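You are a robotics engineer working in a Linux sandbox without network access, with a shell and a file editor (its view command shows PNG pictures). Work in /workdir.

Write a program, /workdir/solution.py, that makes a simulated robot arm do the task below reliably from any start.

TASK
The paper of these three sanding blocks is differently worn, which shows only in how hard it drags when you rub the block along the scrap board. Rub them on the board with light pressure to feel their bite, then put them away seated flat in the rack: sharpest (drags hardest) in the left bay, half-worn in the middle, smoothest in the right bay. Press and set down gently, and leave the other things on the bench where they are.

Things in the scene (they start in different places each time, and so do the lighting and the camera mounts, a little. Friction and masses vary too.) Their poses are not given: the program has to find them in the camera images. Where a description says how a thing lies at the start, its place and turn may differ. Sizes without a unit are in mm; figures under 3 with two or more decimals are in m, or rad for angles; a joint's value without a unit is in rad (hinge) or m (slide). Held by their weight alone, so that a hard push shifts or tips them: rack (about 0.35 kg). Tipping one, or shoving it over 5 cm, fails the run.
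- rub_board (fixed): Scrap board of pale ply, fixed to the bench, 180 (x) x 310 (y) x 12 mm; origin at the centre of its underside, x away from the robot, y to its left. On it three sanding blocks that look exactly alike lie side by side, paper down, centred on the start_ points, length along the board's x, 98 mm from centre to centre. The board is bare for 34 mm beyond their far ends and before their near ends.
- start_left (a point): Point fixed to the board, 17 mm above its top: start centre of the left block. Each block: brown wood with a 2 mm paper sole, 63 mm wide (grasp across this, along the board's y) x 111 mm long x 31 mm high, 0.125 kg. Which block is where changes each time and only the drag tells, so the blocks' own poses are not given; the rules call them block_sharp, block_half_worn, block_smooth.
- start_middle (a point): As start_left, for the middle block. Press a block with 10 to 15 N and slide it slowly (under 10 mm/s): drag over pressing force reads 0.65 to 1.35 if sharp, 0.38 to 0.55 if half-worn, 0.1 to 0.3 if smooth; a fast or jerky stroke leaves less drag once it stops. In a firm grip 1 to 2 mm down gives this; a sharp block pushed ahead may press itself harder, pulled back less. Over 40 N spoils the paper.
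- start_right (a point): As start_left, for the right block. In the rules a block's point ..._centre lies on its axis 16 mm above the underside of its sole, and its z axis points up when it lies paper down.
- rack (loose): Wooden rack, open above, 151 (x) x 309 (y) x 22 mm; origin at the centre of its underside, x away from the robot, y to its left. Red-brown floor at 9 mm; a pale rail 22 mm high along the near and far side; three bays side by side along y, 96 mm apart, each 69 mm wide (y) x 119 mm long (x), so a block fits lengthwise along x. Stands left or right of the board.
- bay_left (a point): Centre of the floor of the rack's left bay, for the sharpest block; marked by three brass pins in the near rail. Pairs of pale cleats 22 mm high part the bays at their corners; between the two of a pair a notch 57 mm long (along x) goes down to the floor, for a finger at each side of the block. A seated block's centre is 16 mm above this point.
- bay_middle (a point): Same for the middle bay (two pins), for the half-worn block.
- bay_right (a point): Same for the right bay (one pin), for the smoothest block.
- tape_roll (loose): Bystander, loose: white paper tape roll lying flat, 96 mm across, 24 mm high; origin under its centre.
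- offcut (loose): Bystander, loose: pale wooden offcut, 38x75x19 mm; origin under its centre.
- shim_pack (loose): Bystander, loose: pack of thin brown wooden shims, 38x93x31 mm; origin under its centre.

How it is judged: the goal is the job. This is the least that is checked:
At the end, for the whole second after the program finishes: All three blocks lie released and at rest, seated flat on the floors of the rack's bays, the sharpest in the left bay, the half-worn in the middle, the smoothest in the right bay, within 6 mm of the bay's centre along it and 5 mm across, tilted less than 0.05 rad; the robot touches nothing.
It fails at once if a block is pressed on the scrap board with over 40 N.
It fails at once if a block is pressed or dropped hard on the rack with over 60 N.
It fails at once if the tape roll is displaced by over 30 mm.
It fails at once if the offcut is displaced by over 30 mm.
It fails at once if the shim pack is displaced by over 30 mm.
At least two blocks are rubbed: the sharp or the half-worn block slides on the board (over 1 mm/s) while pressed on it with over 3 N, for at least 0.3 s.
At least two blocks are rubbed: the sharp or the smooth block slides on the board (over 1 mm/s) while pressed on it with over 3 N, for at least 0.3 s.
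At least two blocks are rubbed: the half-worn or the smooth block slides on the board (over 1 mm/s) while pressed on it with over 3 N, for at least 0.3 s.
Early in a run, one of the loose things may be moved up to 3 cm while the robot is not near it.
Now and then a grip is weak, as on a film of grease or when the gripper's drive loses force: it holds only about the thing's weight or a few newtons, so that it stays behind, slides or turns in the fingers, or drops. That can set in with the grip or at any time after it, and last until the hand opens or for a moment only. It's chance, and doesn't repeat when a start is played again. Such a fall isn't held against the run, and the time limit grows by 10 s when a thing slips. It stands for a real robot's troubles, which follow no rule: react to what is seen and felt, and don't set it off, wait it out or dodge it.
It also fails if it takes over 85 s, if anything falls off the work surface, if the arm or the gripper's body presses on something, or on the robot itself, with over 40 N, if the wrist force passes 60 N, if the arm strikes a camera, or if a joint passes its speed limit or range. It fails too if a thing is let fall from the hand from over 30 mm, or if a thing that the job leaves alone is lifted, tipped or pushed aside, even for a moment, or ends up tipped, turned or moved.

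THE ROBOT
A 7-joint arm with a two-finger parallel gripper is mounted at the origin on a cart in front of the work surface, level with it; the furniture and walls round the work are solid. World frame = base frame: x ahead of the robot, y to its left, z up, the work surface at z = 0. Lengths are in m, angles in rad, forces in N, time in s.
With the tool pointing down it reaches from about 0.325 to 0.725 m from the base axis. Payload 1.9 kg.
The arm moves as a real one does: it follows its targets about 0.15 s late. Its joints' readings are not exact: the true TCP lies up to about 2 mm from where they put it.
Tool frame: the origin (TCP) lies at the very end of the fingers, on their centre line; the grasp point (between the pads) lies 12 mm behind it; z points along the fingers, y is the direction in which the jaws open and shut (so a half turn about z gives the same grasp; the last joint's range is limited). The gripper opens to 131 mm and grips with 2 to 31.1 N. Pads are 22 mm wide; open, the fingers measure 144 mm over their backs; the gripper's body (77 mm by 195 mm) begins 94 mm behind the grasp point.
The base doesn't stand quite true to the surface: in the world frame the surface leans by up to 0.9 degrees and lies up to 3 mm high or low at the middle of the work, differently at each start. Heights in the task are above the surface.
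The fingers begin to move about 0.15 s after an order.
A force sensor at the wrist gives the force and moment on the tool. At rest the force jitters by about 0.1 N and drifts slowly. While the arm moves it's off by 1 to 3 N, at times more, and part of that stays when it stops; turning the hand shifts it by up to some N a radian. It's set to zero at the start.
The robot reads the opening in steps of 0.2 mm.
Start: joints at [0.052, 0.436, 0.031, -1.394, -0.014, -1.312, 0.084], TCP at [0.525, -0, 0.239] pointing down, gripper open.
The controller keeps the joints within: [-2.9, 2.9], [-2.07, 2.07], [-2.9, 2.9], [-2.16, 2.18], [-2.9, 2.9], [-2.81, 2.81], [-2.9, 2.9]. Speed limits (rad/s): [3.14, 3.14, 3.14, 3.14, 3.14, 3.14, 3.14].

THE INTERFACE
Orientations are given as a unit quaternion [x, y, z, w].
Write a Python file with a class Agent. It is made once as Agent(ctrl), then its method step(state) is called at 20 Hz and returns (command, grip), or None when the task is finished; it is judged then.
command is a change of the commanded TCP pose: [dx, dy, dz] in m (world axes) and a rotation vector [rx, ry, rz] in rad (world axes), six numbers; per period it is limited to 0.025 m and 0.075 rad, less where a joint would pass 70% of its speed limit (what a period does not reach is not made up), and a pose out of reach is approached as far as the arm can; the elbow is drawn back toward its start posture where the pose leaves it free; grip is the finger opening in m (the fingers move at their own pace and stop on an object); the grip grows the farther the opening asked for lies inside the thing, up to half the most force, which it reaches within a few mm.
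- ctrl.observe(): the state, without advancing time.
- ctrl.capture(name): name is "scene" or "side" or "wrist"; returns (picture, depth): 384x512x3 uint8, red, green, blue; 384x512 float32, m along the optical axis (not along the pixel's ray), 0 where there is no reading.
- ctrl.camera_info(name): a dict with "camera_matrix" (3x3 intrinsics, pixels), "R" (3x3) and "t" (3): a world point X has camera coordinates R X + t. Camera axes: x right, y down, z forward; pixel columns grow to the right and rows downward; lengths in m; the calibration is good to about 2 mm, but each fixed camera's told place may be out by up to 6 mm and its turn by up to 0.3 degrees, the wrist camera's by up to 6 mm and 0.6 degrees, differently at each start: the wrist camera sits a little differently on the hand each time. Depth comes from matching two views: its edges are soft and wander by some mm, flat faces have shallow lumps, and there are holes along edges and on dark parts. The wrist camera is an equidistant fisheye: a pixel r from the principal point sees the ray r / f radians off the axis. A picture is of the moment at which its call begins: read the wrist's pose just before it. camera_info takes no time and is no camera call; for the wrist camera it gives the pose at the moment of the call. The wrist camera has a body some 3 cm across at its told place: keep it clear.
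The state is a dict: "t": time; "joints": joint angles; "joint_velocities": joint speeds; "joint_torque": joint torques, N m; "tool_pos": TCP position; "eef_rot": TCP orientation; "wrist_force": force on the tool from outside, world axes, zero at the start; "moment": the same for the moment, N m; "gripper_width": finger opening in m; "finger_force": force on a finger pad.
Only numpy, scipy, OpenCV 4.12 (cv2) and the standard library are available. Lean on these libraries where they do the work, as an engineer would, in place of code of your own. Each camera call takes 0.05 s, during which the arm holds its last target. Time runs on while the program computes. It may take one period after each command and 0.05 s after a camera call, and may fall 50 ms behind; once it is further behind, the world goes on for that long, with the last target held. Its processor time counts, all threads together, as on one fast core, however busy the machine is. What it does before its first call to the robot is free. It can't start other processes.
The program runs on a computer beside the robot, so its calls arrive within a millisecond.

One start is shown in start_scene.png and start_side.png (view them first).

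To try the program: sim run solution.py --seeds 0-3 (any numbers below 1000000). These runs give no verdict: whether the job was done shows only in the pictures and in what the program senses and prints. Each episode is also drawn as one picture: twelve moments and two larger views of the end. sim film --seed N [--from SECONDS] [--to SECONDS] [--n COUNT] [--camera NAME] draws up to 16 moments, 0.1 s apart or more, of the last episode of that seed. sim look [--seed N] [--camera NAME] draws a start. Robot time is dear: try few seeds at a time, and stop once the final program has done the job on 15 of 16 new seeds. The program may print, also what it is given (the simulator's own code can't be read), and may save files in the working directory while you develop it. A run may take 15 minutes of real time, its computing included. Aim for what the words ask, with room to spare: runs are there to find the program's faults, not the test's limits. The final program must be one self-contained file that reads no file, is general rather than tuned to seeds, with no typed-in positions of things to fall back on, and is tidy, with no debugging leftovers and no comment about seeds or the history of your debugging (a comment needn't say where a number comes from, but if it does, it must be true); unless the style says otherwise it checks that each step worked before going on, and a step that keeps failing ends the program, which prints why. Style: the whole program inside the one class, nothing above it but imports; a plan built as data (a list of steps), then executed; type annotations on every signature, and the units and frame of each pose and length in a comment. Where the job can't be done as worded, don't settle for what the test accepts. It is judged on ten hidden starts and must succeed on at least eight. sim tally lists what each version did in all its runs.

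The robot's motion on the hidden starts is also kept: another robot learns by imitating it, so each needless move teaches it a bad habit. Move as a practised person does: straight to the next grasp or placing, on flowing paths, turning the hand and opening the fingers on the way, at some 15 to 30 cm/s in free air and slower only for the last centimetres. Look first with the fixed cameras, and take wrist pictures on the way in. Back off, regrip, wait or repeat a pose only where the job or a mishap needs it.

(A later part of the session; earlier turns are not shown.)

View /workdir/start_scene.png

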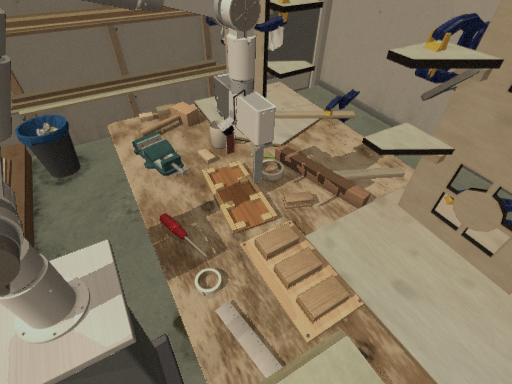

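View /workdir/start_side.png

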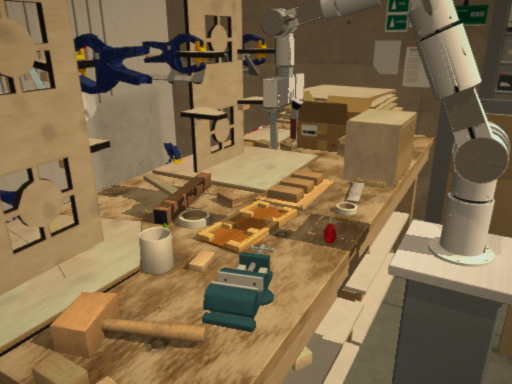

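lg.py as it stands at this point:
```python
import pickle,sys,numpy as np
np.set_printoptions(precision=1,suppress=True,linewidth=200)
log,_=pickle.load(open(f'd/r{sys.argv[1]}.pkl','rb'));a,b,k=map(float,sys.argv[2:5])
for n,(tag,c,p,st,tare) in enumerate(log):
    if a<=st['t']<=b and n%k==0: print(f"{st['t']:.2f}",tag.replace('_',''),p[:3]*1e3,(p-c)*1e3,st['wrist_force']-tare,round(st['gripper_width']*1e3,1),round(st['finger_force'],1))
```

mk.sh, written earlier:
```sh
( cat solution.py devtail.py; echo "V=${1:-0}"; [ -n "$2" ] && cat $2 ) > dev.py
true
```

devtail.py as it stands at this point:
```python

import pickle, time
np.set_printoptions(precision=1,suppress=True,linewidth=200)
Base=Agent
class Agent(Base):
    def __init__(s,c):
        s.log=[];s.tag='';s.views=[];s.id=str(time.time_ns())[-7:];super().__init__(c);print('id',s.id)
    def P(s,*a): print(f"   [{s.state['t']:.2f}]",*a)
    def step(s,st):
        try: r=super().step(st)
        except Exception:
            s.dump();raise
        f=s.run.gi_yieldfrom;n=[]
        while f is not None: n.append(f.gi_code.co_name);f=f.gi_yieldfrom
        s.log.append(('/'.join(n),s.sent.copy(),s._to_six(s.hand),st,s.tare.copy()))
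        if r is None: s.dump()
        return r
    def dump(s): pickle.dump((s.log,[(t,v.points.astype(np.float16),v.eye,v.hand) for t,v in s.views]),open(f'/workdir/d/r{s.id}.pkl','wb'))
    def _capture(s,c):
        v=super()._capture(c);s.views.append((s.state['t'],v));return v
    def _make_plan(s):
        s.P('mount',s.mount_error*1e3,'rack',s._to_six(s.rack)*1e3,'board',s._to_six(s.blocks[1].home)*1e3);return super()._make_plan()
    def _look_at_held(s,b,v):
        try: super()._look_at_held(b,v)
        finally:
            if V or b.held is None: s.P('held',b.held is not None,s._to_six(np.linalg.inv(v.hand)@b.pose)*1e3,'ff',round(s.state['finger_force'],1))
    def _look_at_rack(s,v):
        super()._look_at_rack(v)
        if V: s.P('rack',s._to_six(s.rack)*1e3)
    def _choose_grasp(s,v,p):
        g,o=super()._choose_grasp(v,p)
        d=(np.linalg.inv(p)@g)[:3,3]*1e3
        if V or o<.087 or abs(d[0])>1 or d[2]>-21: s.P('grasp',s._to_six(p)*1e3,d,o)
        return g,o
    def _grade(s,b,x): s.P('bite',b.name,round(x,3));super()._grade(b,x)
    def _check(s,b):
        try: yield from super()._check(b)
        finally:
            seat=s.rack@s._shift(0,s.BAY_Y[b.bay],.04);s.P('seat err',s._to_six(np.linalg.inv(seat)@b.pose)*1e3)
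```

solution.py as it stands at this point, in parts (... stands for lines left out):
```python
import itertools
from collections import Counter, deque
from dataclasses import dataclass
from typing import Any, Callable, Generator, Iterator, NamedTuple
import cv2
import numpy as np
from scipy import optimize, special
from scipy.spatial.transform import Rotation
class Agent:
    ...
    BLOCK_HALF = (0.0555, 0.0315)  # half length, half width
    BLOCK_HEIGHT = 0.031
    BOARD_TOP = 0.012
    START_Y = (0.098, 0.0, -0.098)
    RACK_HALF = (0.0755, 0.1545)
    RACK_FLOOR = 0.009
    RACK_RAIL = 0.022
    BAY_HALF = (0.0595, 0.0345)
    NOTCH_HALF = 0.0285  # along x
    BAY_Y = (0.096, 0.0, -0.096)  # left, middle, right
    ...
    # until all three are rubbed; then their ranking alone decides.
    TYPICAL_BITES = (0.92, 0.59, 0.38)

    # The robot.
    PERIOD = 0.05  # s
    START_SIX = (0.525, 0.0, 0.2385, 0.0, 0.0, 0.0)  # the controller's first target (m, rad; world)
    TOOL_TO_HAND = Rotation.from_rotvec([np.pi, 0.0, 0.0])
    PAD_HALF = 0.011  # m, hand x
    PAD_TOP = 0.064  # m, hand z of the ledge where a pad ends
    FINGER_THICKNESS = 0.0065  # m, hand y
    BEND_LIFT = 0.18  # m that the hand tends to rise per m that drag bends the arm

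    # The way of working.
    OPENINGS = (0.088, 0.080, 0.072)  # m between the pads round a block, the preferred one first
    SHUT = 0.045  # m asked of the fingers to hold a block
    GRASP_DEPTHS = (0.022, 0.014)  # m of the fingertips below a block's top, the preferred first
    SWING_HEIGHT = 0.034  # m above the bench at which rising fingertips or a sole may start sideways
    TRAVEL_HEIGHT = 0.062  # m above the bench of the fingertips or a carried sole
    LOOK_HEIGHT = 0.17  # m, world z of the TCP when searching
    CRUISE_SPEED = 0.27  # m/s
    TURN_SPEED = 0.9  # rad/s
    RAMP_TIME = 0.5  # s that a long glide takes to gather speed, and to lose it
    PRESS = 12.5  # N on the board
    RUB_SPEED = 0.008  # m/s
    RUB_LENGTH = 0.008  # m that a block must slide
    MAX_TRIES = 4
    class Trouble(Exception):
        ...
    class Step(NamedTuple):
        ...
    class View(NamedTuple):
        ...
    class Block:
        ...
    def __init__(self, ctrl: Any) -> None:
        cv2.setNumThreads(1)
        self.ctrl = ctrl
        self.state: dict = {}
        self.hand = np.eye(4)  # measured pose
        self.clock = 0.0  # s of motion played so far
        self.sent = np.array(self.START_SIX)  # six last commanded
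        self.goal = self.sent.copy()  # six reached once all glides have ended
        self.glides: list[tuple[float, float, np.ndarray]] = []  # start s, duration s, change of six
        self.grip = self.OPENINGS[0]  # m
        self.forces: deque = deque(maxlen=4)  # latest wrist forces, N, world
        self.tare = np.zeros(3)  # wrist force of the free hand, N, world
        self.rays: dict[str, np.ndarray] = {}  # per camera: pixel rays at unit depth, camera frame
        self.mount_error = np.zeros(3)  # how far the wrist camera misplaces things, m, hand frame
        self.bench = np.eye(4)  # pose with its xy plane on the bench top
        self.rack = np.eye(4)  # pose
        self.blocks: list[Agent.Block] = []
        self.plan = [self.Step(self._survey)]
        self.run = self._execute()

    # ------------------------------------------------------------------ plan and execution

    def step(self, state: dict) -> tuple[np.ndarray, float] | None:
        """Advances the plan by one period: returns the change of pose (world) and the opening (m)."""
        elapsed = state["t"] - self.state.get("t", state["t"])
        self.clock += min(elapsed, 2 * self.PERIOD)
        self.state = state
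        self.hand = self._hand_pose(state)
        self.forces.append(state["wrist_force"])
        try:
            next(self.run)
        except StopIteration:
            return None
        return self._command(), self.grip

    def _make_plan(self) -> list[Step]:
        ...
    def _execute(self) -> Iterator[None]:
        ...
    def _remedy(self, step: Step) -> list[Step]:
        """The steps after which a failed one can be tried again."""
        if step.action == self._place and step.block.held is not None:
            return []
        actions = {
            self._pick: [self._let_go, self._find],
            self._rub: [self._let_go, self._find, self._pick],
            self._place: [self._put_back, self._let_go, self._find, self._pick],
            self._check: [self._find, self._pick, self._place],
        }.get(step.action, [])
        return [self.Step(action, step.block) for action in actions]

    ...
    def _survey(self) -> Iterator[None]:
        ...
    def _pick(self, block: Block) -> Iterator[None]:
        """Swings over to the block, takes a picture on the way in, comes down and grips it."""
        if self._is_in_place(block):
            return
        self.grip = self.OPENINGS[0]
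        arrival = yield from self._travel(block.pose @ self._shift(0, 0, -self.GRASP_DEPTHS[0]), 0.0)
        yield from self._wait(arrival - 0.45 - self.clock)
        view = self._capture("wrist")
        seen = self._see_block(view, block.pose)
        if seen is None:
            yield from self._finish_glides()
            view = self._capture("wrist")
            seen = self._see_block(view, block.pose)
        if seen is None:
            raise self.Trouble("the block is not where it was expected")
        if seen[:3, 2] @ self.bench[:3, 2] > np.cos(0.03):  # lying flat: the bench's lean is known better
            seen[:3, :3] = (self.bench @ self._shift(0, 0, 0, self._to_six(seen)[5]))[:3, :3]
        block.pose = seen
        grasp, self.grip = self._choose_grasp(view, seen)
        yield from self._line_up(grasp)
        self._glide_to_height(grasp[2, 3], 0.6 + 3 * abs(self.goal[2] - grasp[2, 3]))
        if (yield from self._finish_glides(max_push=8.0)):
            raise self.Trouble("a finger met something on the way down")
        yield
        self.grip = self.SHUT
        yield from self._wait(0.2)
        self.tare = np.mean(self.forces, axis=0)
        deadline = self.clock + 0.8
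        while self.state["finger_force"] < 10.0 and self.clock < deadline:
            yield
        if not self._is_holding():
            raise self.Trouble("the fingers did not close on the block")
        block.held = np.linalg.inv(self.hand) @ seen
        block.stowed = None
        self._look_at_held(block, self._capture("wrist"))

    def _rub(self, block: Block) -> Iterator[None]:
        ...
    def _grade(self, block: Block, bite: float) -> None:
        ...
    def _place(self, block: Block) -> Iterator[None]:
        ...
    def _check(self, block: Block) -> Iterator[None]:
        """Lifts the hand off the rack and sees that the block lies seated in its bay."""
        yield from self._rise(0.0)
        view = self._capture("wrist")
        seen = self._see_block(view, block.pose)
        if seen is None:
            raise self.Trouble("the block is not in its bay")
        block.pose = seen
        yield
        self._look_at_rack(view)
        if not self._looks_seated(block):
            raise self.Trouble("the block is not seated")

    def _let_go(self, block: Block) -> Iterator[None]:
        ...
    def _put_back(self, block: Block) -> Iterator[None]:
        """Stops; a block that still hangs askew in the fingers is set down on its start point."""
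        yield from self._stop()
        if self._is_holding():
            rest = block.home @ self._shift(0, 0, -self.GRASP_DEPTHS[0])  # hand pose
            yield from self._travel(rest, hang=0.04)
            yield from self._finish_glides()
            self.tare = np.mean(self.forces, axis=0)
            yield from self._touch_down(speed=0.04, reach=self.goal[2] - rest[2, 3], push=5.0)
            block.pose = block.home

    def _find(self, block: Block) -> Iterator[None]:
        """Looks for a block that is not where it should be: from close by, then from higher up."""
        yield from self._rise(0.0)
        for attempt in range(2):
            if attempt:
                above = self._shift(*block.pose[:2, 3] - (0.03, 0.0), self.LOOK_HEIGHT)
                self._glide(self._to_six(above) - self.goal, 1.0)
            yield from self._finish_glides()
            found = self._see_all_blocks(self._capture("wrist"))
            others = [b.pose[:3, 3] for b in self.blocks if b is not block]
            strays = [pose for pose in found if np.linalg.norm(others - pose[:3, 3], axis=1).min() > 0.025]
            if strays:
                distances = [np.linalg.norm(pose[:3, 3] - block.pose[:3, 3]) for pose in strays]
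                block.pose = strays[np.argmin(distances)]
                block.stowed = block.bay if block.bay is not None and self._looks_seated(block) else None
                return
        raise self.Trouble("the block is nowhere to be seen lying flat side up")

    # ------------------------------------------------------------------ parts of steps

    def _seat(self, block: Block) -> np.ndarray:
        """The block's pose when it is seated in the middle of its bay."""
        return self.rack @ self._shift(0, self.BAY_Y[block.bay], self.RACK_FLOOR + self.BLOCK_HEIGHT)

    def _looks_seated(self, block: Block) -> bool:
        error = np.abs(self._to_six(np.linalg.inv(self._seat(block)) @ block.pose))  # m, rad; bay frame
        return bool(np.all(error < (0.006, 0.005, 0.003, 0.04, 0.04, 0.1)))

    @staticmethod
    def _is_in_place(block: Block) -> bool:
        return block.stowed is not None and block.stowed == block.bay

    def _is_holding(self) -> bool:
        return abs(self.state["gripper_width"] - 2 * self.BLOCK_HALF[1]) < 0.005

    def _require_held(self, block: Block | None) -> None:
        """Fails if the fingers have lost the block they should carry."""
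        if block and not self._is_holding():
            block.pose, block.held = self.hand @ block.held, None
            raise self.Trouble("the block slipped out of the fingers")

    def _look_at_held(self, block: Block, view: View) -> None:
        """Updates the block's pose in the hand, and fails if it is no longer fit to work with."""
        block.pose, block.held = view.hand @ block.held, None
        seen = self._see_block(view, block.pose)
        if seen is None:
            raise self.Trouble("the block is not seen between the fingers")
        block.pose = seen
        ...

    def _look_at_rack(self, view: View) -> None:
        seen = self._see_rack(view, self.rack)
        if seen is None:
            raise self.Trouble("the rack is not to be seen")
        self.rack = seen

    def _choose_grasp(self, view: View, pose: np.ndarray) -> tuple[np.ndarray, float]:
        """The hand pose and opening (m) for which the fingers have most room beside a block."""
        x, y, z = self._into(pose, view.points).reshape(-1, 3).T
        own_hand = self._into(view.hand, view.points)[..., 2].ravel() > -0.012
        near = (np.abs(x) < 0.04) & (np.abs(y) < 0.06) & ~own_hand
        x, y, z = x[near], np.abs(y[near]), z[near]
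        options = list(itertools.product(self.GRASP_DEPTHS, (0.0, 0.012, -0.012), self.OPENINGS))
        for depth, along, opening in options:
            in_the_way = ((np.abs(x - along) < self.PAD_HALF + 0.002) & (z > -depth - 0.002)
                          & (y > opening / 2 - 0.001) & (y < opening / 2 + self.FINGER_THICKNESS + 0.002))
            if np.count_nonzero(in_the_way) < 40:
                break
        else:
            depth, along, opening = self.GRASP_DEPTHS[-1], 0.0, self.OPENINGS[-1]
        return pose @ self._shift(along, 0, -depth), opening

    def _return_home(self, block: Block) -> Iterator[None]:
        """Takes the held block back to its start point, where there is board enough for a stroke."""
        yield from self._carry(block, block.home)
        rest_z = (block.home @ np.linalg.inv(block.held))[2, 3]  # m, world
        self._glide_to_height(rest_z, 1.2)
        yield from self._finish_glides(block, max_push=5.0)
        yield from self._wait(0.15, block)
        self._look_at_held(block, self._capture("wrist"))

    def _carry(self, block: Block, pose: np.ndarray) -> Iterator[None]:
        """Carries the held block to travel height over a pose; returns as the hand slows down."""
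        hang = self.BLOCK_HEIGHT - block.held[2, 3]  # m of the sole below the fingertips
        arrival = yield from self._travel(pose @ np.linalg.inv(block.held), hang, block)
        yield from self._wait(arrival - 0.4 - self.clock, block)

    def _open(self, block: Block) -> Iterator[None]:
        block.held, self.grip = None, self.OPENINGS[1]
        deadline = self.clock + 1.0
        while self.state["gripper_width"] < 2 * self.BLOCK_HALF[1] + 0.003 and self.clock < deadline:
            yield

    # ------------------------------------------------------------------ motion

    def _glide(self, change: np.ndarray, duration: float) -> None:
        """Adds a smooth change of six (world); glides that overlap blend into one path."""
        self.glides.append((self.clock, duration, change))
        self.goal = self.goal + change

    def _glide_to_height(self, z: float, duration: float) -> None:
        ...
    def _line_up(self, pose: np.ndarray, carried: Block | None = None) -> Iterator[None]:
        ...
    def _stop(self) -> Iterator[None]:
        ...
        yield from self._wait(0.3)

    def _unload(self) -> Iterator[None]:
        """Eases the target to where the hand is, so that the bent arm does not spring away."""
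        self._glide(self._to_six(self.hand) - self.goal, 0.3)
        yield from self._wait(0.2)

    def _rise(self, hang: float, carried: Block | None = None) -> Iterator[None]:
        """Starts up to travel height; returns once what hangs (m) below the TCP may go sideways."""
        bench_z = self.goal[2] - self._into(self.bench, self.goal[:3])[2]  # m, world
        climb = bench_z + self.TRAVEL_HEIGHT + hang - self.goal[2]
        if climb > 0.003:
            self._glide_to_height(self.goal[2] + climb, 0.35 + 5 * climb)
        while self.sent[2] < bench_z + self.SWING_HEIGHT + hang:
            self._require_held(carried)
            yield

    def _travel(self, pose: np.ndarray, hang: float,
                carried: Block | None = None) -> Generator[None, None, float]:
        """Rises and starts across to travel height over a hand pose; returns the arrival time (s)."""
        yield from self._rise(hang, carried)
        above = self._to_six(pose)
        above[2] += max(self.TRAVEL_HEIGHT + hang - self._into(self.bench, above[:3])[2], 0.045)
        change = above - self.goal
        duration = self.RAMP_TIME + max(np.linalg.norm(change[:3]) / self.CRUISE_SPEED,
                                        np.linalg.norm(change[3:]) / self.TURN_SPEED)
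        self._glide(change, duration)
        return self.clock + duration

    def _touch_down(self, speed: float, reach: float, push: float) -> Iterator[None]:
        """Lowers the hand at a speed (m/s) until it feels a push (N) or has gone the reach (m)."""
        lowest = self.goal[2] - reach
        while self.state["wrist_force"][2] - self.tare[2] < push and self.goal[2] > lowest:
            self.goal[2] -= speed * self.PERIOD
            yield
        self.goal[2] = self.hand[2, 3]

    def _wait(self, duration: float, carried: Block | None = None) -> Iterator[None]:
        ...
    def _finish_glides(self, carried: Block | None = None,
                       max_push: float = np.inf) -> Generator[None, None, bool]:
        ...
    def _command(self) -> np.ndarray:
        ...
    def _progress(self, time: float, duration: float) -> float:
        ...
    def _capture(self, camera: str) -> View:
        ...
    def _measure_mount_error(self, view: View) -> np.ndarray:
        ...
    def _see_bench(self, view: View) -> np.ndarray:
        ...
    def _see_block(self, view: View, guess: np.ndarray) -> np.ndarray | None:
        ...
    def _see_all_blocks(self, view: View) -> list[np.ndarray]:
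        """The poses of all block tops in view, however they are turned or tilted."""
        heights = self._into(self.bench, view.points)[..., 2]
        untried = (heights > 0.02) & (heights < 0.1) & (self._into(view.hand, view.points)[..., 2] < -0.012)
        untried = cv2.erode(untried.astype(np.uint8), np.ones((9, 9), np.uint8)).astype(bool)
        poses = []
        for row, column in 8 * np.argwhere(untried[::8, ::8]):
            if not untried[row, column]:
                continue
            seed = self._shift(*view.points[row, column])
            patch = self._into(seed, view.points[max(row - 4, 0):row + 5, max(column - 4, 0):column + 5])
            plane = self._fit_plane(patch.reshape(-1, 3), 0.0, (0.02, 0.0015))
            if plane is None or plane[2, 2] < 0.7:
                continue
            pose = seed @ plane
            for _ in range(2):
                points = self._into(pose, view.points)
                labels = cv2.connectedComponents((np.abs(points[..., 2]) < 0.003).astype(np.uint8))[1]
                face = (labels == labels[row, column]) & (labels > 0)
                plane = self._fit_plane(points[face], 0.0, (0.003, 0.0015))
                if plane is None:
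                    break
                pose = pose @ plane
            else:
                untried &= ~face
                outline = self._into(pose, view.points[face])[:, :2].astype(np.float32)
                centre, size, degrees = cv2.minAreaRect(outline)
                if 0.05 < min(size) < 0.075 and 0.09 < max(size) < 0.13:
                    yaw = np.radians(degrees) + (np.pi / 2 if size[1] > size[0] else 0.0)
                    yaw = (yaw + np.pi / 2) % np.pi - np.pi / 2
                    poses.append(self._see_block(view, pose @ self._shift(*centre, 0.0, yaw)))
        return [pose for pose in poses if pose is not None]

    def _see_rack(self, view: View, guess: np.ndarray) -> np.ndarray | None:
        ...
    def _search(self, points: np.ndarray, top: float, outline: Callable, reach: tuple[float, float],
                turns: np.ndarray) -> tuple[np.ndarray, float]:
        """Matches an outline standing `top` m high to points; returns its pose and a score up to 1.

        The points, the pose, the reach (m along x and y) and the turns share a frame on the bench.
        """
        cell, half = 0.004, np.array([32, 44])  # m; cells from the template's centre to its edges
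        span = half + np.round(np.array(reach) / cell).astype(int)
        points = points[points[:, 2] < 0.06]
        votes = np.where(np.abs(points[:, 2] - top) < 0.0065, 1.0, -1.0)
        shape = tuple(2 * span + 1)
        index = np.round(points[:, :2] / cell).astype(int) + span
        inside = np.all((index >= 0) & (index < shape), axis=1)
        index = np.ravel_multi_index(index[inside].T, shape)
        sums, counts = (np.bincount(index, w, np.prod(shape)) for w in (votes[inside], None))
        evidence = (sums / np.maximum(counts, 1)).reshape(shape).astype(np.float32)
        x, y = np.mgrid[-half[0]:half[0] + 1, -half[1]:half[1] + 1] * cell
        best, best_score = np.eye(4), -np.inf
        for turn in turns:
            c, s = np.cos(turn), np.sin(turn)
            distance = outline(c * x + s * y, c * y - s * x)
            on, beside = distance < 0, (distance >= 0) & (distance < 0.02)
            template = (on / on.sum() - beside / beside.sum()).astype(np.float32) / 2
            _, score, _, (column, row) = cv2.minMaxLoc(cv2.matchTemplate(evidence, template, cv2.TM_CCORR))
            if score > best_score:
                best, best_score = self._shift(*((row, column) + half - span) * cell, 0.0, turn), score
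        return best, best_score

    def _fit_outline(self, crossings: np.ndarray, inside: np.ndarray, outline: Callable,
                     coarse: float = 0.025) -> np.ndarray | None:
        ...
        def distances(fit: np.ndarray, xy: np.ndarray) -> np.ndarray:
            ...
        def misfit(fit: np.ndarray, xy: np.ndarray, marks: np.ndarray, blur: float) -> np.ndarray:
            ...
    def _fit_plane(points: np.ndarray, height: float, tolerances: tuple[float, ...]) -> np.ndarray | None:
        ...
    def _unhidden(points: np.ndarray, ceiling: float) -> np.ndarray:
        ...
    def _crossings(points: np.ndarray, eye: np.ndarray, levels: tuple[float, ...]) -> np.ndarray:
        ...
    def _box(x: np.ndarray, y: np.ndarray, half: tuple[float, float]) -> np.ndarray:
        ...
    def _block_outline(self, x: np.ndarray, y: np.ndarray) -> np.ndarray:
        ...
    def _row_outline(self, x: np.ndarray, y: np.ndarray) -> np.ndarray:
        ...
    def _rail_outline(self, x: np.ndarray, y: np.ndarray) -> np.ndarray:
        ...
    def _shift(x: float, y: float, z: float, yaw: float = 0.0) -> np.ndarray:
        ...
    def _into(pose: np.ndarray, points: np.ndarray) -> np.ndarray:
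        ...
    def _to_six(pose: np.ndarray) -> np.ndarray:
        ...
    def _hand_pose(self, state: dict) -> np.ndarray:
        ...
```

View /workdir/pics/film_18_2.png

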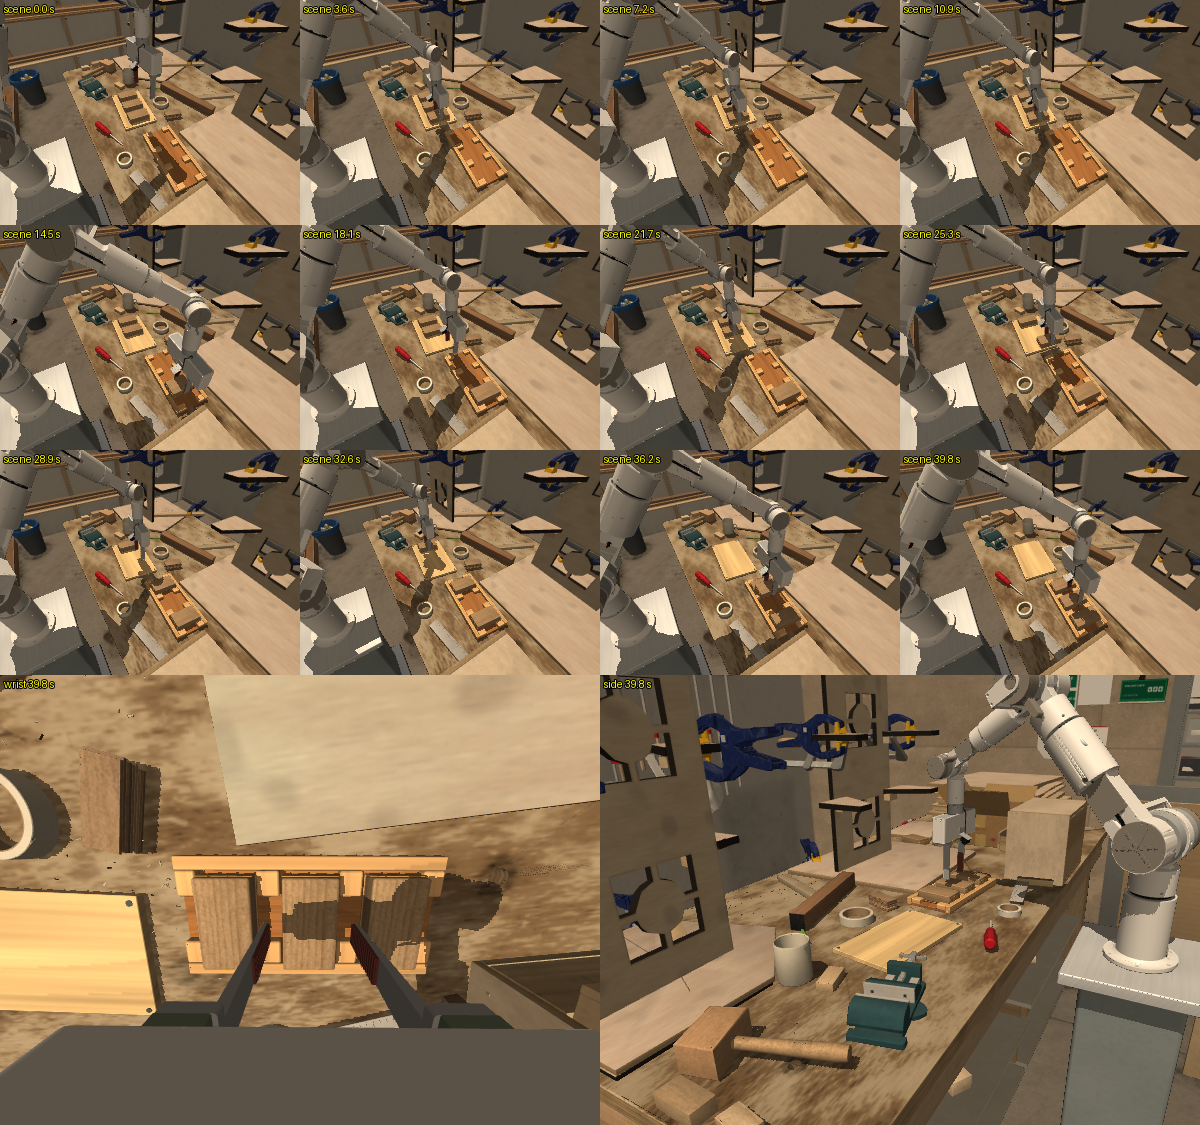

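```bash
cd /workdir; python3 - <<'E'
s=open('solution.py').read()
def R(a,b):
    global s
    assert s.count(a)==1,(s.count(a),a)
    s=s.replace(a,b)
R("""        elapsed = state["t"] - self.state.get("t", state["t"])
        self.clock += min(elapsed, 2 * self.PERIOD)
""","""        self.clock += self.PERIOD
""")
R("# s of motion played so far","# s of motion played so far; it stands still during camera calls")
R("arrival - 0.45 - self.clock","arrival - 0.3 - self.clock")
R("arrival - 0.4 - self.clock","arrival - 0.3 - self.clock")
R("""        while self.state["finger_force"] < 10.0 and self.clock < deadline:
            yield
""","""        while self.state["finger_force"] < self.FIRM_GRIP:
            if self.clock > deadline:
                raise self.Trouble("the grip does not become firm")
            yield
""")
R("""    GRASP_DEPTHS =""","""    FIRM_GRIP = 10.0  # N on a pad
    GRASP_DEPTHS =""")
R("""        self.goal[2] = self.hand[2, 3]
""","""        self.goal[2] = self.hand[2, 3]
""")
open('solution.py','w').write(s)
E
cat > inj.py <<'E'
A1=Agent
class Agent(A1):
    drop=0;n=0
    def _carry(s,b,p):
        s.n+=1
        if s.n==2:
            d=np.linalg.norm(p[:2,3]-b.pose[:2,3]);s.drop=s.clock+.35+np.random.default_rng().uniform(.25,1)*(d/.27+.3);s.P('will drop at',s.drop-s.clock,d)
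        return super()._carry(b,p)
    def step(s,st):
        r=super().step(st)
        if r is not None and s.drop and s.drop<s.clock<s.drop+.22: return r[0],.069
        return r
    def _find(s,b):
        try: yield from super()._find(b)
        finally: s.P('found',s._to_six(b.pose)*1e3)
E
sh mk.sh 0 inj.py; sim run dev.py --seeds 8-11
```

```text
seed 8: ran (46.1 s)
  peaks (forces smoothed over 0.04 s; joint_speed as a share of its limit): {'wrist_N': 19.45, 'joint_speed': 0.2}
  printed:
    id 3990715
       [0.20] mount [-2.2  1.7  1.8] rack [ 513.  -228.     1.1   -8.1    9.2  -52.4] board [525.4 128.3  41.2  -8.1   9.2 -52.4]
    3.3 s, 'rub right block': the block slides in the fingers or will not be rubbed; trying again
       [4.30] found [518.8  30.9  42.9  -8.4   8.6 -85.1]
       [8.60] bite right block 0.338
       [13.15] seat err [-0.4 -0.5  0.5  0.2 -0.7  0.4]
    20.1 s, 'rub middle block': the block slid in the fingers while it was rubbed; trying again
       [21.10] found [518.6 129.2  42.8  -6.5  10.1 -80.3]
       [26.55] bite middle block 0.868
       [26.80] will drop at 0.8220892845512076 0.2583687220980149
    27.9 s, 'place middle block': the block slipped out of the fingers; trying again
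       [28.70] found [520.7  11.   42.8  -3.7   9.9 -97.7]
       [33.65] seat err [-0.6 -0.4  0.6 -0.4 -0.5  0.6]
       [39.75] bite left block 0.549
       [44.50] seat err [-0.2 -0.7  0.5 -1.3 -0.2 -2. ]
    Done: left block drags 0.55, bay 2, middle block drags 0.87, bay 1, right block drags 0.34, bay 3
seed 9: ran (36.2 s)
  peaks (forces smoothed over 0.04 s; joint_speed as a share of its limit): {'wrist_N': 18.47, 'joint_speed': 0.19}
  printed:
    id 3886121
       [0.20] mount [-0.3 -2.7  2.6] rack [ 537.  -220.     2.1   -8.5    6.2   52.4] board [537.3 136.4  42.   -8.8   5.8 -52.4]
       [5.60] bite right block 0.538
       [9.70] seat err [ 0.3 -0.2  0.4  0.9  0.3  4.5]
       [16.20] bite middle block 0.805
       [16.45] will drop at 1.438282066525197 0.2538558166781905
    18.2 s, 'place middle block': the block slipped out of the fingers; trying again
       [19.00] found [ 553.8 -112.4   47.   226.2   13.7   65.7]
       [23.90] seat err [-0.   0.6  0.4  1.2  0.7  1.8]
       [29.55] bite left block 0.348
       [34.65] seat err [-0.4 -0.9  0.5  1.  -0.2 -1.9]
    Done: left block drags 0.35, bay 3, middle block drags 0.80, bay 1, right block drags 0.54, bay 2
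seed 10: ran (37.45 s)
  peaks (forces smoothed over 0.04 s; joint_speed as a share of its limit): {'wrist_N': 17.65, 'joint_speed': 0.23}
  printed:
    id 3914332
       [0.20] mount [-3.9  3.5 -2.9] rack [ 537.  -220.    -0.1   10.    11.9  104.7] board [ 557.5  147.6   46.1    8.3   13.1 -157.1]
       [5.65] bite right block 0.588
       [9.85] seat err [-0.  -0.2  0.5 -1.2 -0.5 -4.4]
       [16.75] bite middle block 0.935
       [17.00] will drop at 1.358684316948679 0.292209843305791
    18.7 s, 'place middle block': the block slipped out of the fingers; trying again
       [19.50] found [ 540.7 -123.8   52.   407.8   32.    45.3]
       [24.60] seat err [-0.5  0.2  0.6  0.3  0.4 -1.2]
       [30.65] bite left block 0.355
       [35.85] seat err [-0.3 -0.8  0.5 -0.7  0.3 -5.8]
    Done: left block drags 0.36, bay 3, middle block drags 0.93, bay 1, right block drags 0.59, bay 2
seed 11: ran (30.15 s)
  peaks (forces smoothed over 0.04 s; joint_speed as a share of its limit): {'wrist_N': 18.99, 'joint_speed': 0.42}
  printed:
    id 4264941
       [0.20] mount [-5.2 -2.1 -1.8] rack [ 521.  -200.     0.3  -14.9   -2.9 -104.7] board [ 552.9  172.6   37.8  -14.8   -3.3 -157.1]
       [6.35] bite right block 0.896
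       [10.20] seat err [-0.2 -0.2  0.5 -1.  -0.8 -1. ]
    13.3 s, 'rub middle block': the block slides in the fingers or will not be rubbed; trying again
       [14.30] found [ 554.7  174.6   40.   -14.7   -1.2 -149.7]
       [19.15] bite middle block 0.575
       [19.40] will drop at 1.117981727491049 0.3496217337651924
    20.8 s, 'place middle block': the block slipped out of the fingers; trying again
       [21.60] found [ 529.9    2.1   42.2 -691.7   33.2 -101.7]
       [22.65] grasp [ 530.8    2.9   41.4 -688.4   28.1  -95. ] [  0.   0. -14.] 0.072
    23.4 s, 'pick middle block': a finger met something on the way down; trying again
       [25.20] found [ 530.8    2.9   41.4 -688.4   28.1  -95. ]
    25.2 s, 'find middle block': the block is nowhere to be seen lying flat side up; trying again
       [26.30] found [ 530.8    2.9   41.4 -688.4   28.1  -95. ]
    26.3 s, 'find middle block': the block is nowhere to be seen lying flat side up; trying again
       [27.40] found [ 530.8    2.9   41.4 -688.4   28.1  -95. ]
    27.4 s, 'find middle block': the block is nowhere to be seen lying flat side up; trying again
       [28.50] found [ 530.8    2.9   41.4 -688.4   28.1  -95. ]
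    Giving up: 'find middle block' keeps failing: the block is nowhere to be seen lying flat side up
seed 8 drawn, picture: /workdir/pics/film_22_8.png
seed 9 drawn, picture: /workdir/pics/film_22_9.png
seed 10 drawn, picture: /workdir/pics/film_22_10.png
seed 11 drawn, picture: /workdir/pics/film_22_11.png
4 run
```

```bash
cd /workdir; sim film --seed 11 --from 20.2 --to 24.7 --n 16 --camera wrist; python3 lg.py 4264941 20 24.5 2
```

View /workdir/pics/film_22_11.png

```text
picture: /workdir/pics/part_0_11.png
20.05 place/carry/wait [546.6 168.3  65.2] [ 4.  33.5 -1.5  2.6 -3.8 -1.4] [ 0.3  0.4 -0.6] 63.1 15.5
20.15 place/carry/wait [543.7 153.1  65.9] [ 3.6 44.3 -1.1  1.1  0.6 -3. ] [ 0.8  0.7 -1.5] 63.1 15.5
20.25 place/carry/wait [541.9 130.3  66.4] [ 4.2 48.5 -1.  -0.2  1.1 -5.4] [0.2 0.9 0.4] 63.1 15.5
20.35 place/carry/wait [539.9 104.2  67.2] [ 4.6 49.3 -0.6 -0.7  0.7 -7. ] [ 0.3 -0.3 -0.4] 63.1 15.5
20.45 place/carry/wait [537.5  77.3  67.7] [ 4.7 49.2 -0.5 -0.9  0.7 -7.9] [ 0.6 -0.4 -1.4] 63.1 15.5
20.55 place/carry/wait [535.1  50.5  68.2] [ 4.7 49.3 -0.4 -0.8  0.5 -8.1] [-0.1  0.1 -1.5] 63.1 15.5
20.65 place/carry/wait [532.6  23.6  68.6] [ 4.7 49.3 -0.4 -0.7  0.4 -8.2] [-0.1 -0.9 -1.7] 63.1 15.5
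20.75 place/carry/wait [530.4  -3.3  69.3] [ 4.9 49.3 -0.1 -0.8 -0.2 -8.2] [-0.4 -0.4 -1.5] 66.4 0.0
20.85 putback/stop/wait [528.2 -30.2  70. ] [ 2.7 22.3  0.6 -0.7 -1.  -4.5] [ 0.3 -1.1 -0.2] 68.6 0.0
20.95 putback/stop/wait [525.4 -52.5  70.4] [ -0.1   0.1   1.   -4.2  -0.1 -10.5] [-0.9 -2.3 -0.1] 64.4 0.0
21.05 putback/stop/wait [525.7 -52.3  70. ] [ 0.2  0.2  0.6 -0.2 -0.8 -3.2] [-0.3  0.2 -0. ] 48.8 0.0
21.15 letgo/unload/wait [525.7 -52.   70. ] [ 0.2  0.4  0.5  0.3 -0.7  0.2] [ 0.2 -0.3  0.4] 45.5 0.0
21.25 letgo/unload/wait [525.8 -51.7  69.9] [ 0.1 -0.   0.1 -0.  -0.3  1.3] [0.4 0.5 0.1] 45.1 0.0
21.35 letgo/open [525.8 -51.6  69.9] [-0.1 -0.1 -0.  -0.1  0.   1.4] [ 0.2 -0.1  0.2] 45.0 0.0
21.45 letgo/open [525.8 -51.   69.9] [-0.1  0.5 -0.   0.3  0.   1.5] [ 0.1 -0.1  0.3] 45.0 0.0
21.55 letgo/open [525.7 -51.2  69.9] [-0.1  0.3 -0.   0.2  0.   1. ] [ 0.2 -0.2 -0.2] 58.3 0.0
21.70 pick/wait [525.7 -51.3  70. ] [-0.1 -0.   0.   3.  -0.2  0.4] [-0.2 -0.1 -0. ] 78.6 0.0
21.80 pick/wait [525.6 -51.5  70. ] [-0.3 -1.3  0.1 21.5 -1.2 -1.1] [ 0.1 -0.3  0. ] 79.7 0.0
21.90 pick/wait [525.5 -52.   70.1] [-0.6 -4.4  0.1 58.3 -3.  -3.8] [-0.1  0.  -0.1] 86.6 0.0
22.00 pick/wait [525.8 -51.4  70.1] [ -0.6  -7.9   0.1 103.6  -5.6  -6.1] [-0.8 -0.3  0.2] 87.9 0.0
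22.10 pick/wait [525.9 -48.4  70.1] [ -0.8 -10.    0.  142.   -7.   -7.2] [-0.5 -1.1 -0. ] 88.1 0.0
22.20 pick/wait [526.2 -43.3  69.9] [ -0.8 -10.2  -0.2 161.7  -7.   -6.4] [-0.2 -0.6  1.3] 88.1 0.0
22.30 pick/wait [526.5 -36.9  69.4] [ -0.9  -9.   -0.7 169.   -6.3  -4. ] [-0.   0.3 -1.1] 88.1 0.0
22.40 pick/wait [526.9 -30.8  69. ] [ -0.9  -8.1  -1.2 171.1  -5.9  -2.2] [ 0.5 -0.2 -0.7] 88.1 0.0
22.50 pick/wait [527.3 -25.1  68.7] [ -0.8  -7.2  -1.6 163.9  -5.4  -1.2] [ 1.   0.  -0.5] 88.1 0.0
22.60 pick/wait [527.7 -19.4  68.1] [ -0.6  -5.   -2.1 137.4  -4.1   0.8] [-0.2  0.3 -0.4] 88.1 0.0
22.75 pick/finishglides [528.  -11.1  66.2] [-0.7  0.6 -4.  67.8 -0.   6.6] [-0.3  0.2 -1.4] 88.1 0.0
22.85 pick/finishglides [528.1 -11.4  68.1] [-1.3 -3.3  0.  37.8  2.6 -0.7] [ 0.9 -0.5  0.3] 88.1 0.0
22.95 pick/finishglides [529.  -10.7  68.8] [-1.  -4.6  7.2 12.4  3.2 -4.7] [0.7 0.3 0.6] 76.4 0.0
23.05 pick/finishglides [529.9  -7.5  66.4] [-0.1 -1.6 14.9  3.6  0.4 -2.4] [-0.5  0.6  0.2] 72.5 0.0
23.15 pick/finishglides [530.7  -6.9  60.3] [ 0.7 -1.  19.3  1.1 -1.5 -2.8] [0.4 0.2 0.8] 72.2 0.0
23.25 pick/finishglides [530.6  -5.8  50. ] [ 0.6  0.2 16.3  0.8 -1.4 -0.6] [ 0.5 -0.1  0.2] 72.0 0.0
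23.35 pick/finishglides [531.8  -4.1  41.2] [ 1.7  1.9 10.4  1.7 -4.5  2.2] [1.5 2.4 2.1] 72.0 0.7
23.45 letgo/unload/wait [530.2  -6.1  35.1] [0. 0. 0. 0. 0. 0.] [-0.9  4.   8.2] 72.0 3.9
23.55 letgo/unload/wait [530.1  -6.1  35. ] [-0.   0.  -0.  -1.9 -0.8  0.2] [-2.1  4.4 10. ] 72.0 5.2
23.65 find/find/finishglides [530.1  -6.   35.1] [-0.1  0.1 -0.1 -1.3 -0.4  0.2] [-1.2  3.1  5.7] 72.0 2.8
23.75 find/find/finishglides [530.2  -6.   35.2] [-0.   0.1 -4.1 -1.1  0.   0.8] [-0.7  2.6  4.7] 72.0 2.3
23.85 find/find/finishglides [530.   -7.4  36.6] [ -0.2  -1.3 -12.1  -4.4   0.9   0.5] [-0.3 -0.2  3.2] 76.0 1.6
23.95 find/find/finishglides [529.3  -7.4  39.8] [ -0.9  -1.3 -17.2  -1.2   3.1  -0.4] [ 0.4  0.3 -0.8] 79.5 0.0
24.05 find/find/finishglides [529.4  -6.2  49. ] [ -0.7  -0.1 -10.4   0.1   1.7   0.3] [ 0.6  0.5 -0.9] 79.9 0.0
24.15 find/find/finishglides [530.2  -6.8  56.8] [ 0.  -0.7 -2.7 -0.  -0.5 -2.1] [0.5 0.3 0.1] 79.9 0.0
24.30 find/find/finishglides [529.8  -6.   58.8] [  0.3  -0.1  -2.9 -14.    1.1  -2.1] [-0.1  0.4 -0.1] 79.9 0.0
24.40 find/find/finishglides [529.9  -5.6  59.3] [  2.4  -0.3 -10.2 -58.9   3.5  -6. ] [ 0.3  0.8 -0.6] 79.9 0.0
24.50 find/find/finishglides [528.3  -4.4  61.7] [   4.6   -0.3  -22.2 -125.5    8.5  -12.4] [ 0.4  1.4 -0.4] 79.9 0.0
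```

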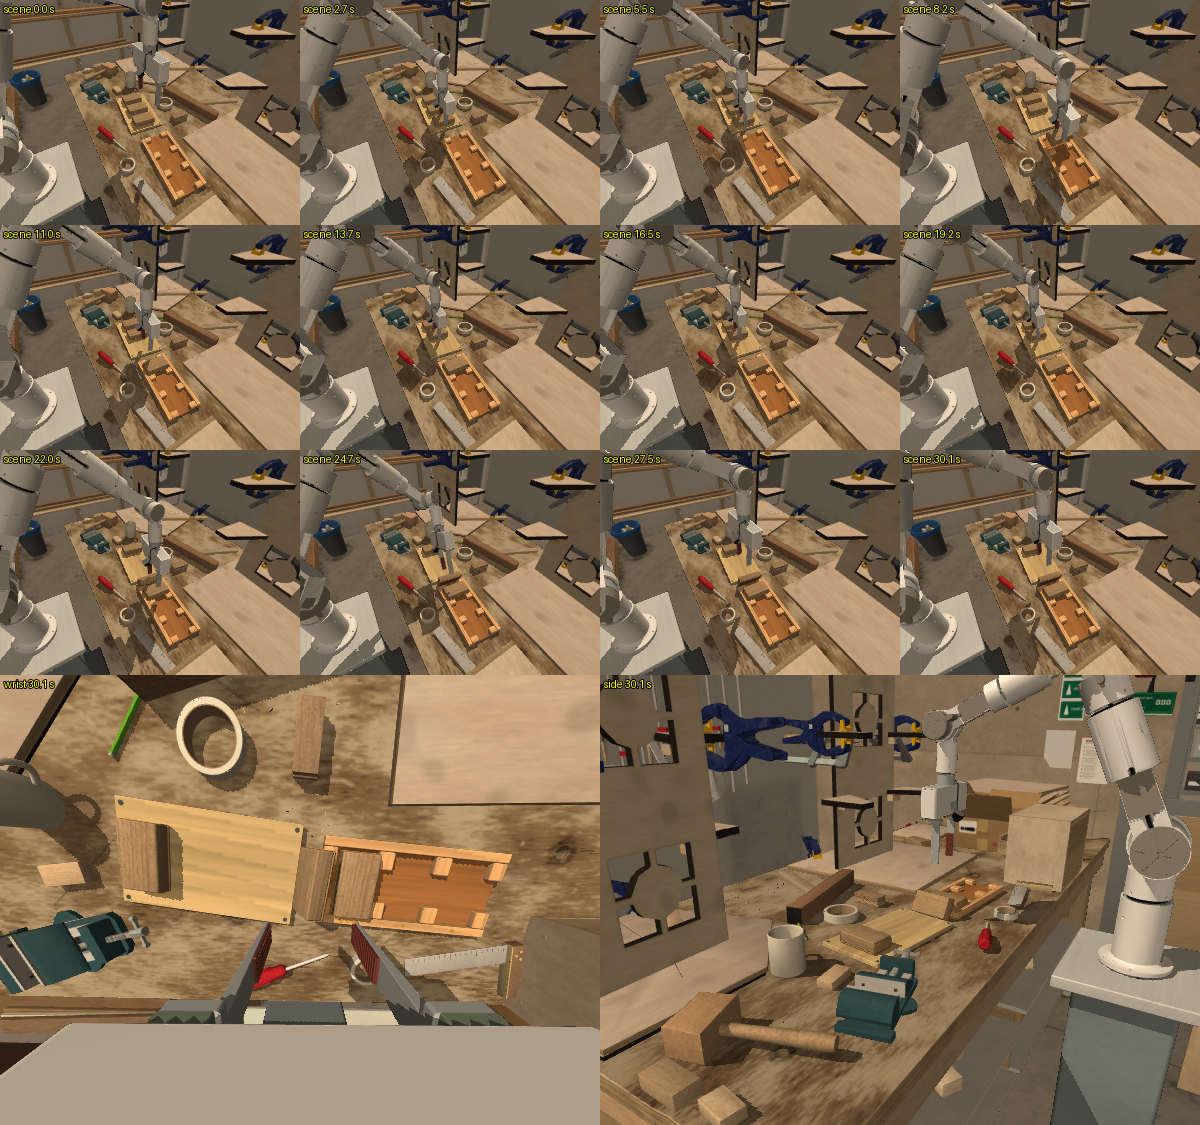

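```bash
cd /workdir; python3 - <<'E'
s=open('solution.py').read()
def R(a,b):
    global s
    assert s.count(a)==1,(s.count(a),a)
    s=s.replace(a,b)
def between(a,b,new):
    global s
    i=s.index(a);j=s.index(b,i);s=s[:i]+new+s[j:]
R("""    SWING_HEIGHT =""","""    ENTRY = 0.042  # m short of a grasp, along the fingers, at which the straight approach begins
    SWING_HEIGHT =""")
R("""    PAD_HALF =""","""    WIDE_OPEN = 0.131  # m between the pads
    PAD_HALF =""")
R("""        arrival = yield from self._travel(block.pose @ self._shift(0, 0, -self.GRASP_DEPTHS[0]), 0.0)
""","""        arrival = yield from self._travel(block.pose @ self._shift(0, 0, self.ENTRY - self.GRASP_DEPTHS[0]))
""")
between("        grasp, self.grip = self._choose_grasp","        if not self._is_holding():\n            raise self.Trouble(\"the fingers did","""        choice = self._choose_grasp(view, seen)
        if choice is None:
            raise self.Trouble("there is no room for the fingers beside the block")
        grasp, self.grip = choice
        yield from self._line_up(grasp @ self._shift(0, 0, self.ENTRY))
        yield from self._close_at(grasp)
""")
R("""            self._rub: [self._let_go""","""            self._fetch: [self._let_go],
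            self._rub: [self._let_go""")
R("yield from self._rise(0.0)\n        view","yield from self._rise()\n        view")
between("    def _find(","    # ------------------------------------------------------------------ parts",'''    def _find(self, block: Block) -> Iterator[None]:
        """Looks for a block that is not where it should be: from close by, then from either side."""
        yield from self._rise()
        others = np.array([b.pose[:3, 3] for b in self.blocks if b is not block])  # m, world
        x, y, _ = last = block.pose[:3, 3]  # m, world
        for aside in (None, 0.07, -0.07):  # m, world y
            if aside:
                yield from self._travel(self._shift(x - 0.03, np.clip(y + aside, -0.3, 0.3), self.LOOK_HEIGHT))
            yield from self._finish_glides()
            view = self._capture("wrist")
            strays = [pose for pose in self._see_all_blocks(view)
                      if np.linalg.norm(others - pose[:3, 3], axis=1).min() > 0.025]
            if strays:
                break
        else:
            raise self.Trouble("the block is nowhere to be seen lying flat side up")
        block.pose = strays[np.argmin([np.linalg.norm(pose[:3, 3] - last) for pose in strays])]
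        block.stowed = block.bay if block.bay is not None and self._looks_seated(block) else None
        if self._is_in_place(block):
            return
        if block.pose[2, 2] < np.cos(0.15) or self._into(self.bench, block.pose[:3, 3])[2] > 0.05:
            yield from self._rise(0.04)  # it sticks up into the usual travel height
            yield from self._finish_glides()
        if self._choose_grasp(view, block.pose) is None:
            self.plan.insert(0, self.Step(self._fetch, block))

    def _fetch(self, block: Block) -> Iterator[None]:
        """Takes a block whose sides cannot be reached by its ends, and lays it on its start point."""
        # The hand leans half as much as the block, with the camera toward the middle of the bench.
        roll = np.arctan2(block.pose[2, 1], block.pose[2, 2])
        grasp = block.pose @ self._shift(0, 0, -self.BLOCK_HEIGHT / 2)
        grasp[:3, :3] = grasp[:3, :3] @ Rotation.from_rotvec([-roll / 2, 0, 0]).as_matrix()
        grasp = grasp @ self._shift(0, 0, -0.005, -np.copysign(np.pi / 2, block.pose[1, 3]))
        self.grip = self.WIDE_OPEN
        yield from self._travel(grasp @ self._shift(0, 0, 1.5 * self.ENTRY))
        yield from self._finish_glides()
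        yield from self._close_at(grasp)
        yield from self._lay_home(block, block.home @ np.linalg.inv(block.pose) @ grasp)
        yield from self._open(block)
        yield from self._rise()
        yield from self._finish_glides()

''')
R("""            rest = block.home @ self._shift(0, 0, -self.GRASP_DEPTHS[0])  # hand pose
            yield from self._travel(rest, hang=0.04)
            yield from self._finish_glides()
            self.tare = np.mean(self.forces, axis=0)
            yield from self._touch_down(speed=0.04, reach=self.goal[2] - rest[2, 3], push=5.0)
            block.pose = block.home
""","""            yield from self._lay_home(block, block.home @ self._shift(0, 0, -self.GRASP_DEPTHS[0]))
""")
R('''-> tuple[np.ndarray, float]:
        """The hand pose and opening (m) for which the fingers have most room beside a block."""
''','''-> tuple[np.ndarray, float] | None:
        """The first hand pose and opening (m) that leave the fingers room beside a block, if any."""
        if abs(pose[2, 1]) > np.sin(0.45):  # leaning sideways so far that the hand's body comes low
            return None
''')
between("        options = list(itertools.product(self.GRASP","    def _return_home(",'''        for depth, along, opening in itertools.product(self.GRASP_DEPTHS, (0.0, 0.012, -0.012), self.OPENINGS):
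            in_the_way = ((np.abs(x - along) < self.PAD_HALF + 0.002) & (z > -depth - 0.002)
                          & (y > opening / 2 - 0.001) & (y < opening / 2 + self.FINGER_THICKNESS + 0.002))
            if np.count_nonzero(in_the_way) < 40:
                return pose @ self._shift(along, 0, -depth), opening
        return None

    def _close_at(self, grasp: np.ndarray) -> Iterator[None]:
        """Brings the open hand straight in to a pose and closes it until the grip is firm."""
        change = self._to_six(grasp) - self.goal
        self._glide(change, 0.6 + 3 * np.linalg.norm(change[:3]))
        if (yield from self._finish_glides(max_push=8.0)):
            raise self.Trouble("a finger met something on the way down")
        yield
        self.grip = self.SHUT
        yield from self._wait(0.2)
        self.tare = np.mean(self.forces, axis=0)
        deadline = self.clock + 0.8
        while self.state["finger_force"] < self.FIRM_GRIP:
            if self.clock > deadline:
                raise self.Trouble("the grip does not become firm")
            yield

    def _lay_home(self, block: Block, rest: np.ndarray) -> Iterator[None]:
        """Feels an awkwardly held block down onto its start point, at about the hand pose `rest`."""
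        yield from self._travel(rest, hang=0.04)
        yield from self._finish_glides()
        self.tare = np.mean(self.forces, axis=0)
        yield from self._touch_down(speed=0.035, reach=self.goal[2] - rest[2, 3] + 0.003, push=5.0)
        block.pose = block.home

''')
between("        block.held, self.grip = None, self.OPENINGS[1]","    # ------------------------------------------------------------------ motion",'''        """Opens a shut hand a little wider than a block, and waits until the pads are off it."""
        block.held = None
        if self.grip == self.SHUT:
            width = max(self.state["gripper_width"], 2 * self.BLOCK_HALF[1])  # m
            self.grip = min(width + 0.017, self.WIDE_OPEN)
            deadline = self.clock + 1.0
            while self.state["gripper_width"] < width + 0.003 and self.clock < deadline:
                yield

''')
R("def _rise(self, hang: float,","def _rise(self, hang: float = 0.0,")
R("def _travel(self, pose: np.ndarray, hang: float,","def _travel(self, pose: np.ndarray, hang: float = 0.0,")
R("Rises and starts across to travel height over a hand pose; returns the arrival time (s).","Rises and sets off to a hand pose, raised to travel height; returns the arrival time (s).")
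R("self._into(self.bench, above[:3])[2], 0.045)","self._into(self.bench, above[:3])[2], 0.0)")
R("plane[2, 2] < 0.7","plane[2, 2] < 0.5")
R("""        while self.sent[2] < bench_z + self.SWING_HEIGHT + hang:""","""        while self.sent[2] < bench_z + self.SWING_HEIGHT + hang:""")
open('solution.py','w').write(s)
d=open('devtail.py').read()
d=d.replace("        g,o=super()._choose_grasp(v,p)\n","        r=super()._choose_grasp(v,p)\n        if r is None: s.P('no grasp');return r\n        g,o=r\n")
open('devtail.py','w').write(d)
i=open('inj.py').read()
i=i.replace("s.drop=s.clock+.35+np.random.default_rng().uniform(.25,1)*(d/.27+.3)","s.drop=s.clock+(1.12 if abs(d-.3496)<.004 else .35+np.random.default_rng().uniform(.5,.9)*(d/.27+.3))").replace("s.n==2","s.n in (2,4)")
open('inj.py','w').write(i)
E
sh mk.sh 0 inj.py; sim run dev.py --seeds 11-14
```

```text
seed 11: ran (51.7 s)
  peaks (forces smoothed over 0.04 s; joint_speed as a share of its limit): {'wrist_N': 19.11, 'joint_speed': 0.34}
  printed:
    id 0077369
       [0.20] mount [-5.2 -2.1 -1.8] rack [ 521.  -200.     0.3  -14.9   -2.9 -104.7] board [ 552.9  172.6   37.8  -14.8   -3.3 -157.1]
       [6.40] bite right block 0.892
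       [10.30] seat err [ 0.1 -0.4  0.5 -0.7 -0.7  0.3]
       [16.00] bite middle block 0.559
       [16.25] will drop at 1.120000000000001 0.34991606255096835
    17.6 s, 'place middle block': the block slipped out of the fingers; trying again
       [19.05] no grasp
       [19.05] found [ 529.6    2.2   42.1 -692.1   31.8 -103.4]
       [34.80] seat err [-0.7 -0.5  0.5 -1.  -0.  -0.5]
       [40.90] bite left block 0.361
       [41.15] will drop at 2.3457050091624154 0.5438910568153357
    43.8 s, 'place left block': the block slipped out of the fingers; trying again
       [45.20] grasp [ 506.1 -254.8   46.9  275.8  -15.1 -114.9] [  0.   0. -22.] 0.08
       [45.20] found [ 506.1 -254.8   46.9  275.8  -15.1 -114.9]
       [45.75] grasp [ 506.  -255.3   46.8  274.6  -11.3 -114.1] [ -0.  -0. -22.] 0.08
       [50.15] seat err [-0.1 -1.2  0.5 -1.  -0.7 -2. ]
    Done: left block drags 0.36, bay 3, middle block drags 0.56, bay 2, right block drags 0.89, bay 1
seed 12: ran (37.45 s)
  peaks (forces smoothed over 0.04 s; joint_speed as a share of its limit): {'wrist_N': 20.43, 'joint_speed': 0.25}
  printed:
    id 9748505
       [0.20] mount [1.6 0.2 4.6] rack [ 589.   212.     1.4   -3.8   -6.5 -104.7] board [ 528.7 -175.8   45.6   -4.3   -6.2   52.4]
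       [5.80] bite left block 0.64
       [10.10] seat err [ 0.1  0.1  0.4  0.2  0.3 -2.4]
       [17.20] bite middle block 0.97
       [17.45] will drop at 1.8350498261162116 0.49272247278470543
    19.6 s, 'place middle block': the block slipped out of the fingers; trying again
       [21.35] found [563.8 203.5  71.9  -4.8  -7.6   3. ]
       [26.30] seat err [-0.2  0.2  0.5 -2.7  1.1 -0.5]
       [32.85] bite right block 0.394
       [33.10] will drop at 1.8092386185438443 0.3980373786024769
    35.2 s, 'place right block': the block slipped out of the fingers; trying again
       [36.00] found [ 566.3  124.    41.    -3.4   -5.1 -109.7]
       [36.15] seat err [ 1.5 -1.3  0.4 -0.  -0.9 -4. ]
    Done: left block drags 0.64, bay 2, middle block drags 0.97, bay 1, right block drags 0.39, bay 3
seed 13: ran (32.53 s, 0.08 s of it while the program computed)
  peaks (forces smoothed over 0.04 s; joint_speed as a share of its limit): {'wrist_N': 20.67, 'joint_speed': 0.24}
  printed:
    id 4436721
       [0.20] mount [-0.4 -3.3  2.7] rack [ 601.   228.     1.1   -2.7    4.6 -104.7] board [ 525.2 -115.9   45.3   -2.4    4.8    0. ]
       [6.50] bite left block 0.997
       [11.10] seat err [ 0.   0.1  0.4 -1.1 -1.3  0.8]
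       [17.60] bite middle block 0.65
       [17.85] will drop at 1.6000295264738824 0.3272710327761382
    19.8 s, 'place middle block': the block slipped out of the fingers; trying again
       [20.55] found [ 591.3  203.5   41.9   -5.8    6.  -145.6]
       [20.78] seat err [ -1.1  -0.1   0.4  -0.6   1.1 -13. ]
       [26.63] bite right block 0.405
       [30.93] seat err [ 0.2 -0.9  0.4 -1.1 -0.2 -3.6]
    Done: left block drags 1.00, bay 1, middle block drags 0.65, bay 2, right block drags 0.41, bay 3
seed 14: ran (41.64 s, 0.09 s of it while the program computed)
  peaks (forces smoothed over 0.04 s; joint_speed as a share of its limit): {'wrist_N': 19.62, 'joint_speed': 0.23}
  printed:
    id 5053648
       [0.20] mount [-2.9 -1.5  1. ] rack [557.  156.    1.4  -3.3  -6.8  52.4] board [ 552.7 -211.9   45.6   -3.3   -6.8   52.4]
       [5.39] bite left block 0.435
       [9.34] seat err [ 0.1 -0.3  0.4 -2.  -1.1  0.2]
       [15.04] bite middle block 0.603
       [15.29] will drop at 1.3653172242672085 0.3613612514334628
    16.9 s, 'place middle block': the block slipped out of the fingers; trying again
       [18.69] found [564.4  53.3  72.9  -4.9  -7.7  79.4]
       [23.49] seat err [0.2 0.3 0.4 0.9 0.1 1.4]
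       [30.74] bite right block 0.924
       [30.99] will drop at 2.443112135031601 0.5529128934028733
    33.7 s, 'place right block': the block slipped out of the fingers; trying again
       [35.09] found [ 569.6  238.1   47.  -254.8   -8.    48.2]
       [40.04] seat err [ 0.1  1.1  0.4 -0.2 -0.9  1.8]
    Done: left block drags 0.43, bay 3, middle block drags 0.60, bay 2, right block drags 0.92, bay 1
seed 11 drawn, picture: /workdir/pics/film_26_11.png
seed 12 drawn, picture: /workdir/pics/film_26_12.png
seed 13 drawn, picture: /workdir/pics/film_26_13.png
seed 14 drawn, picture: /workdir/pics/film_26_14.png
4 run
```

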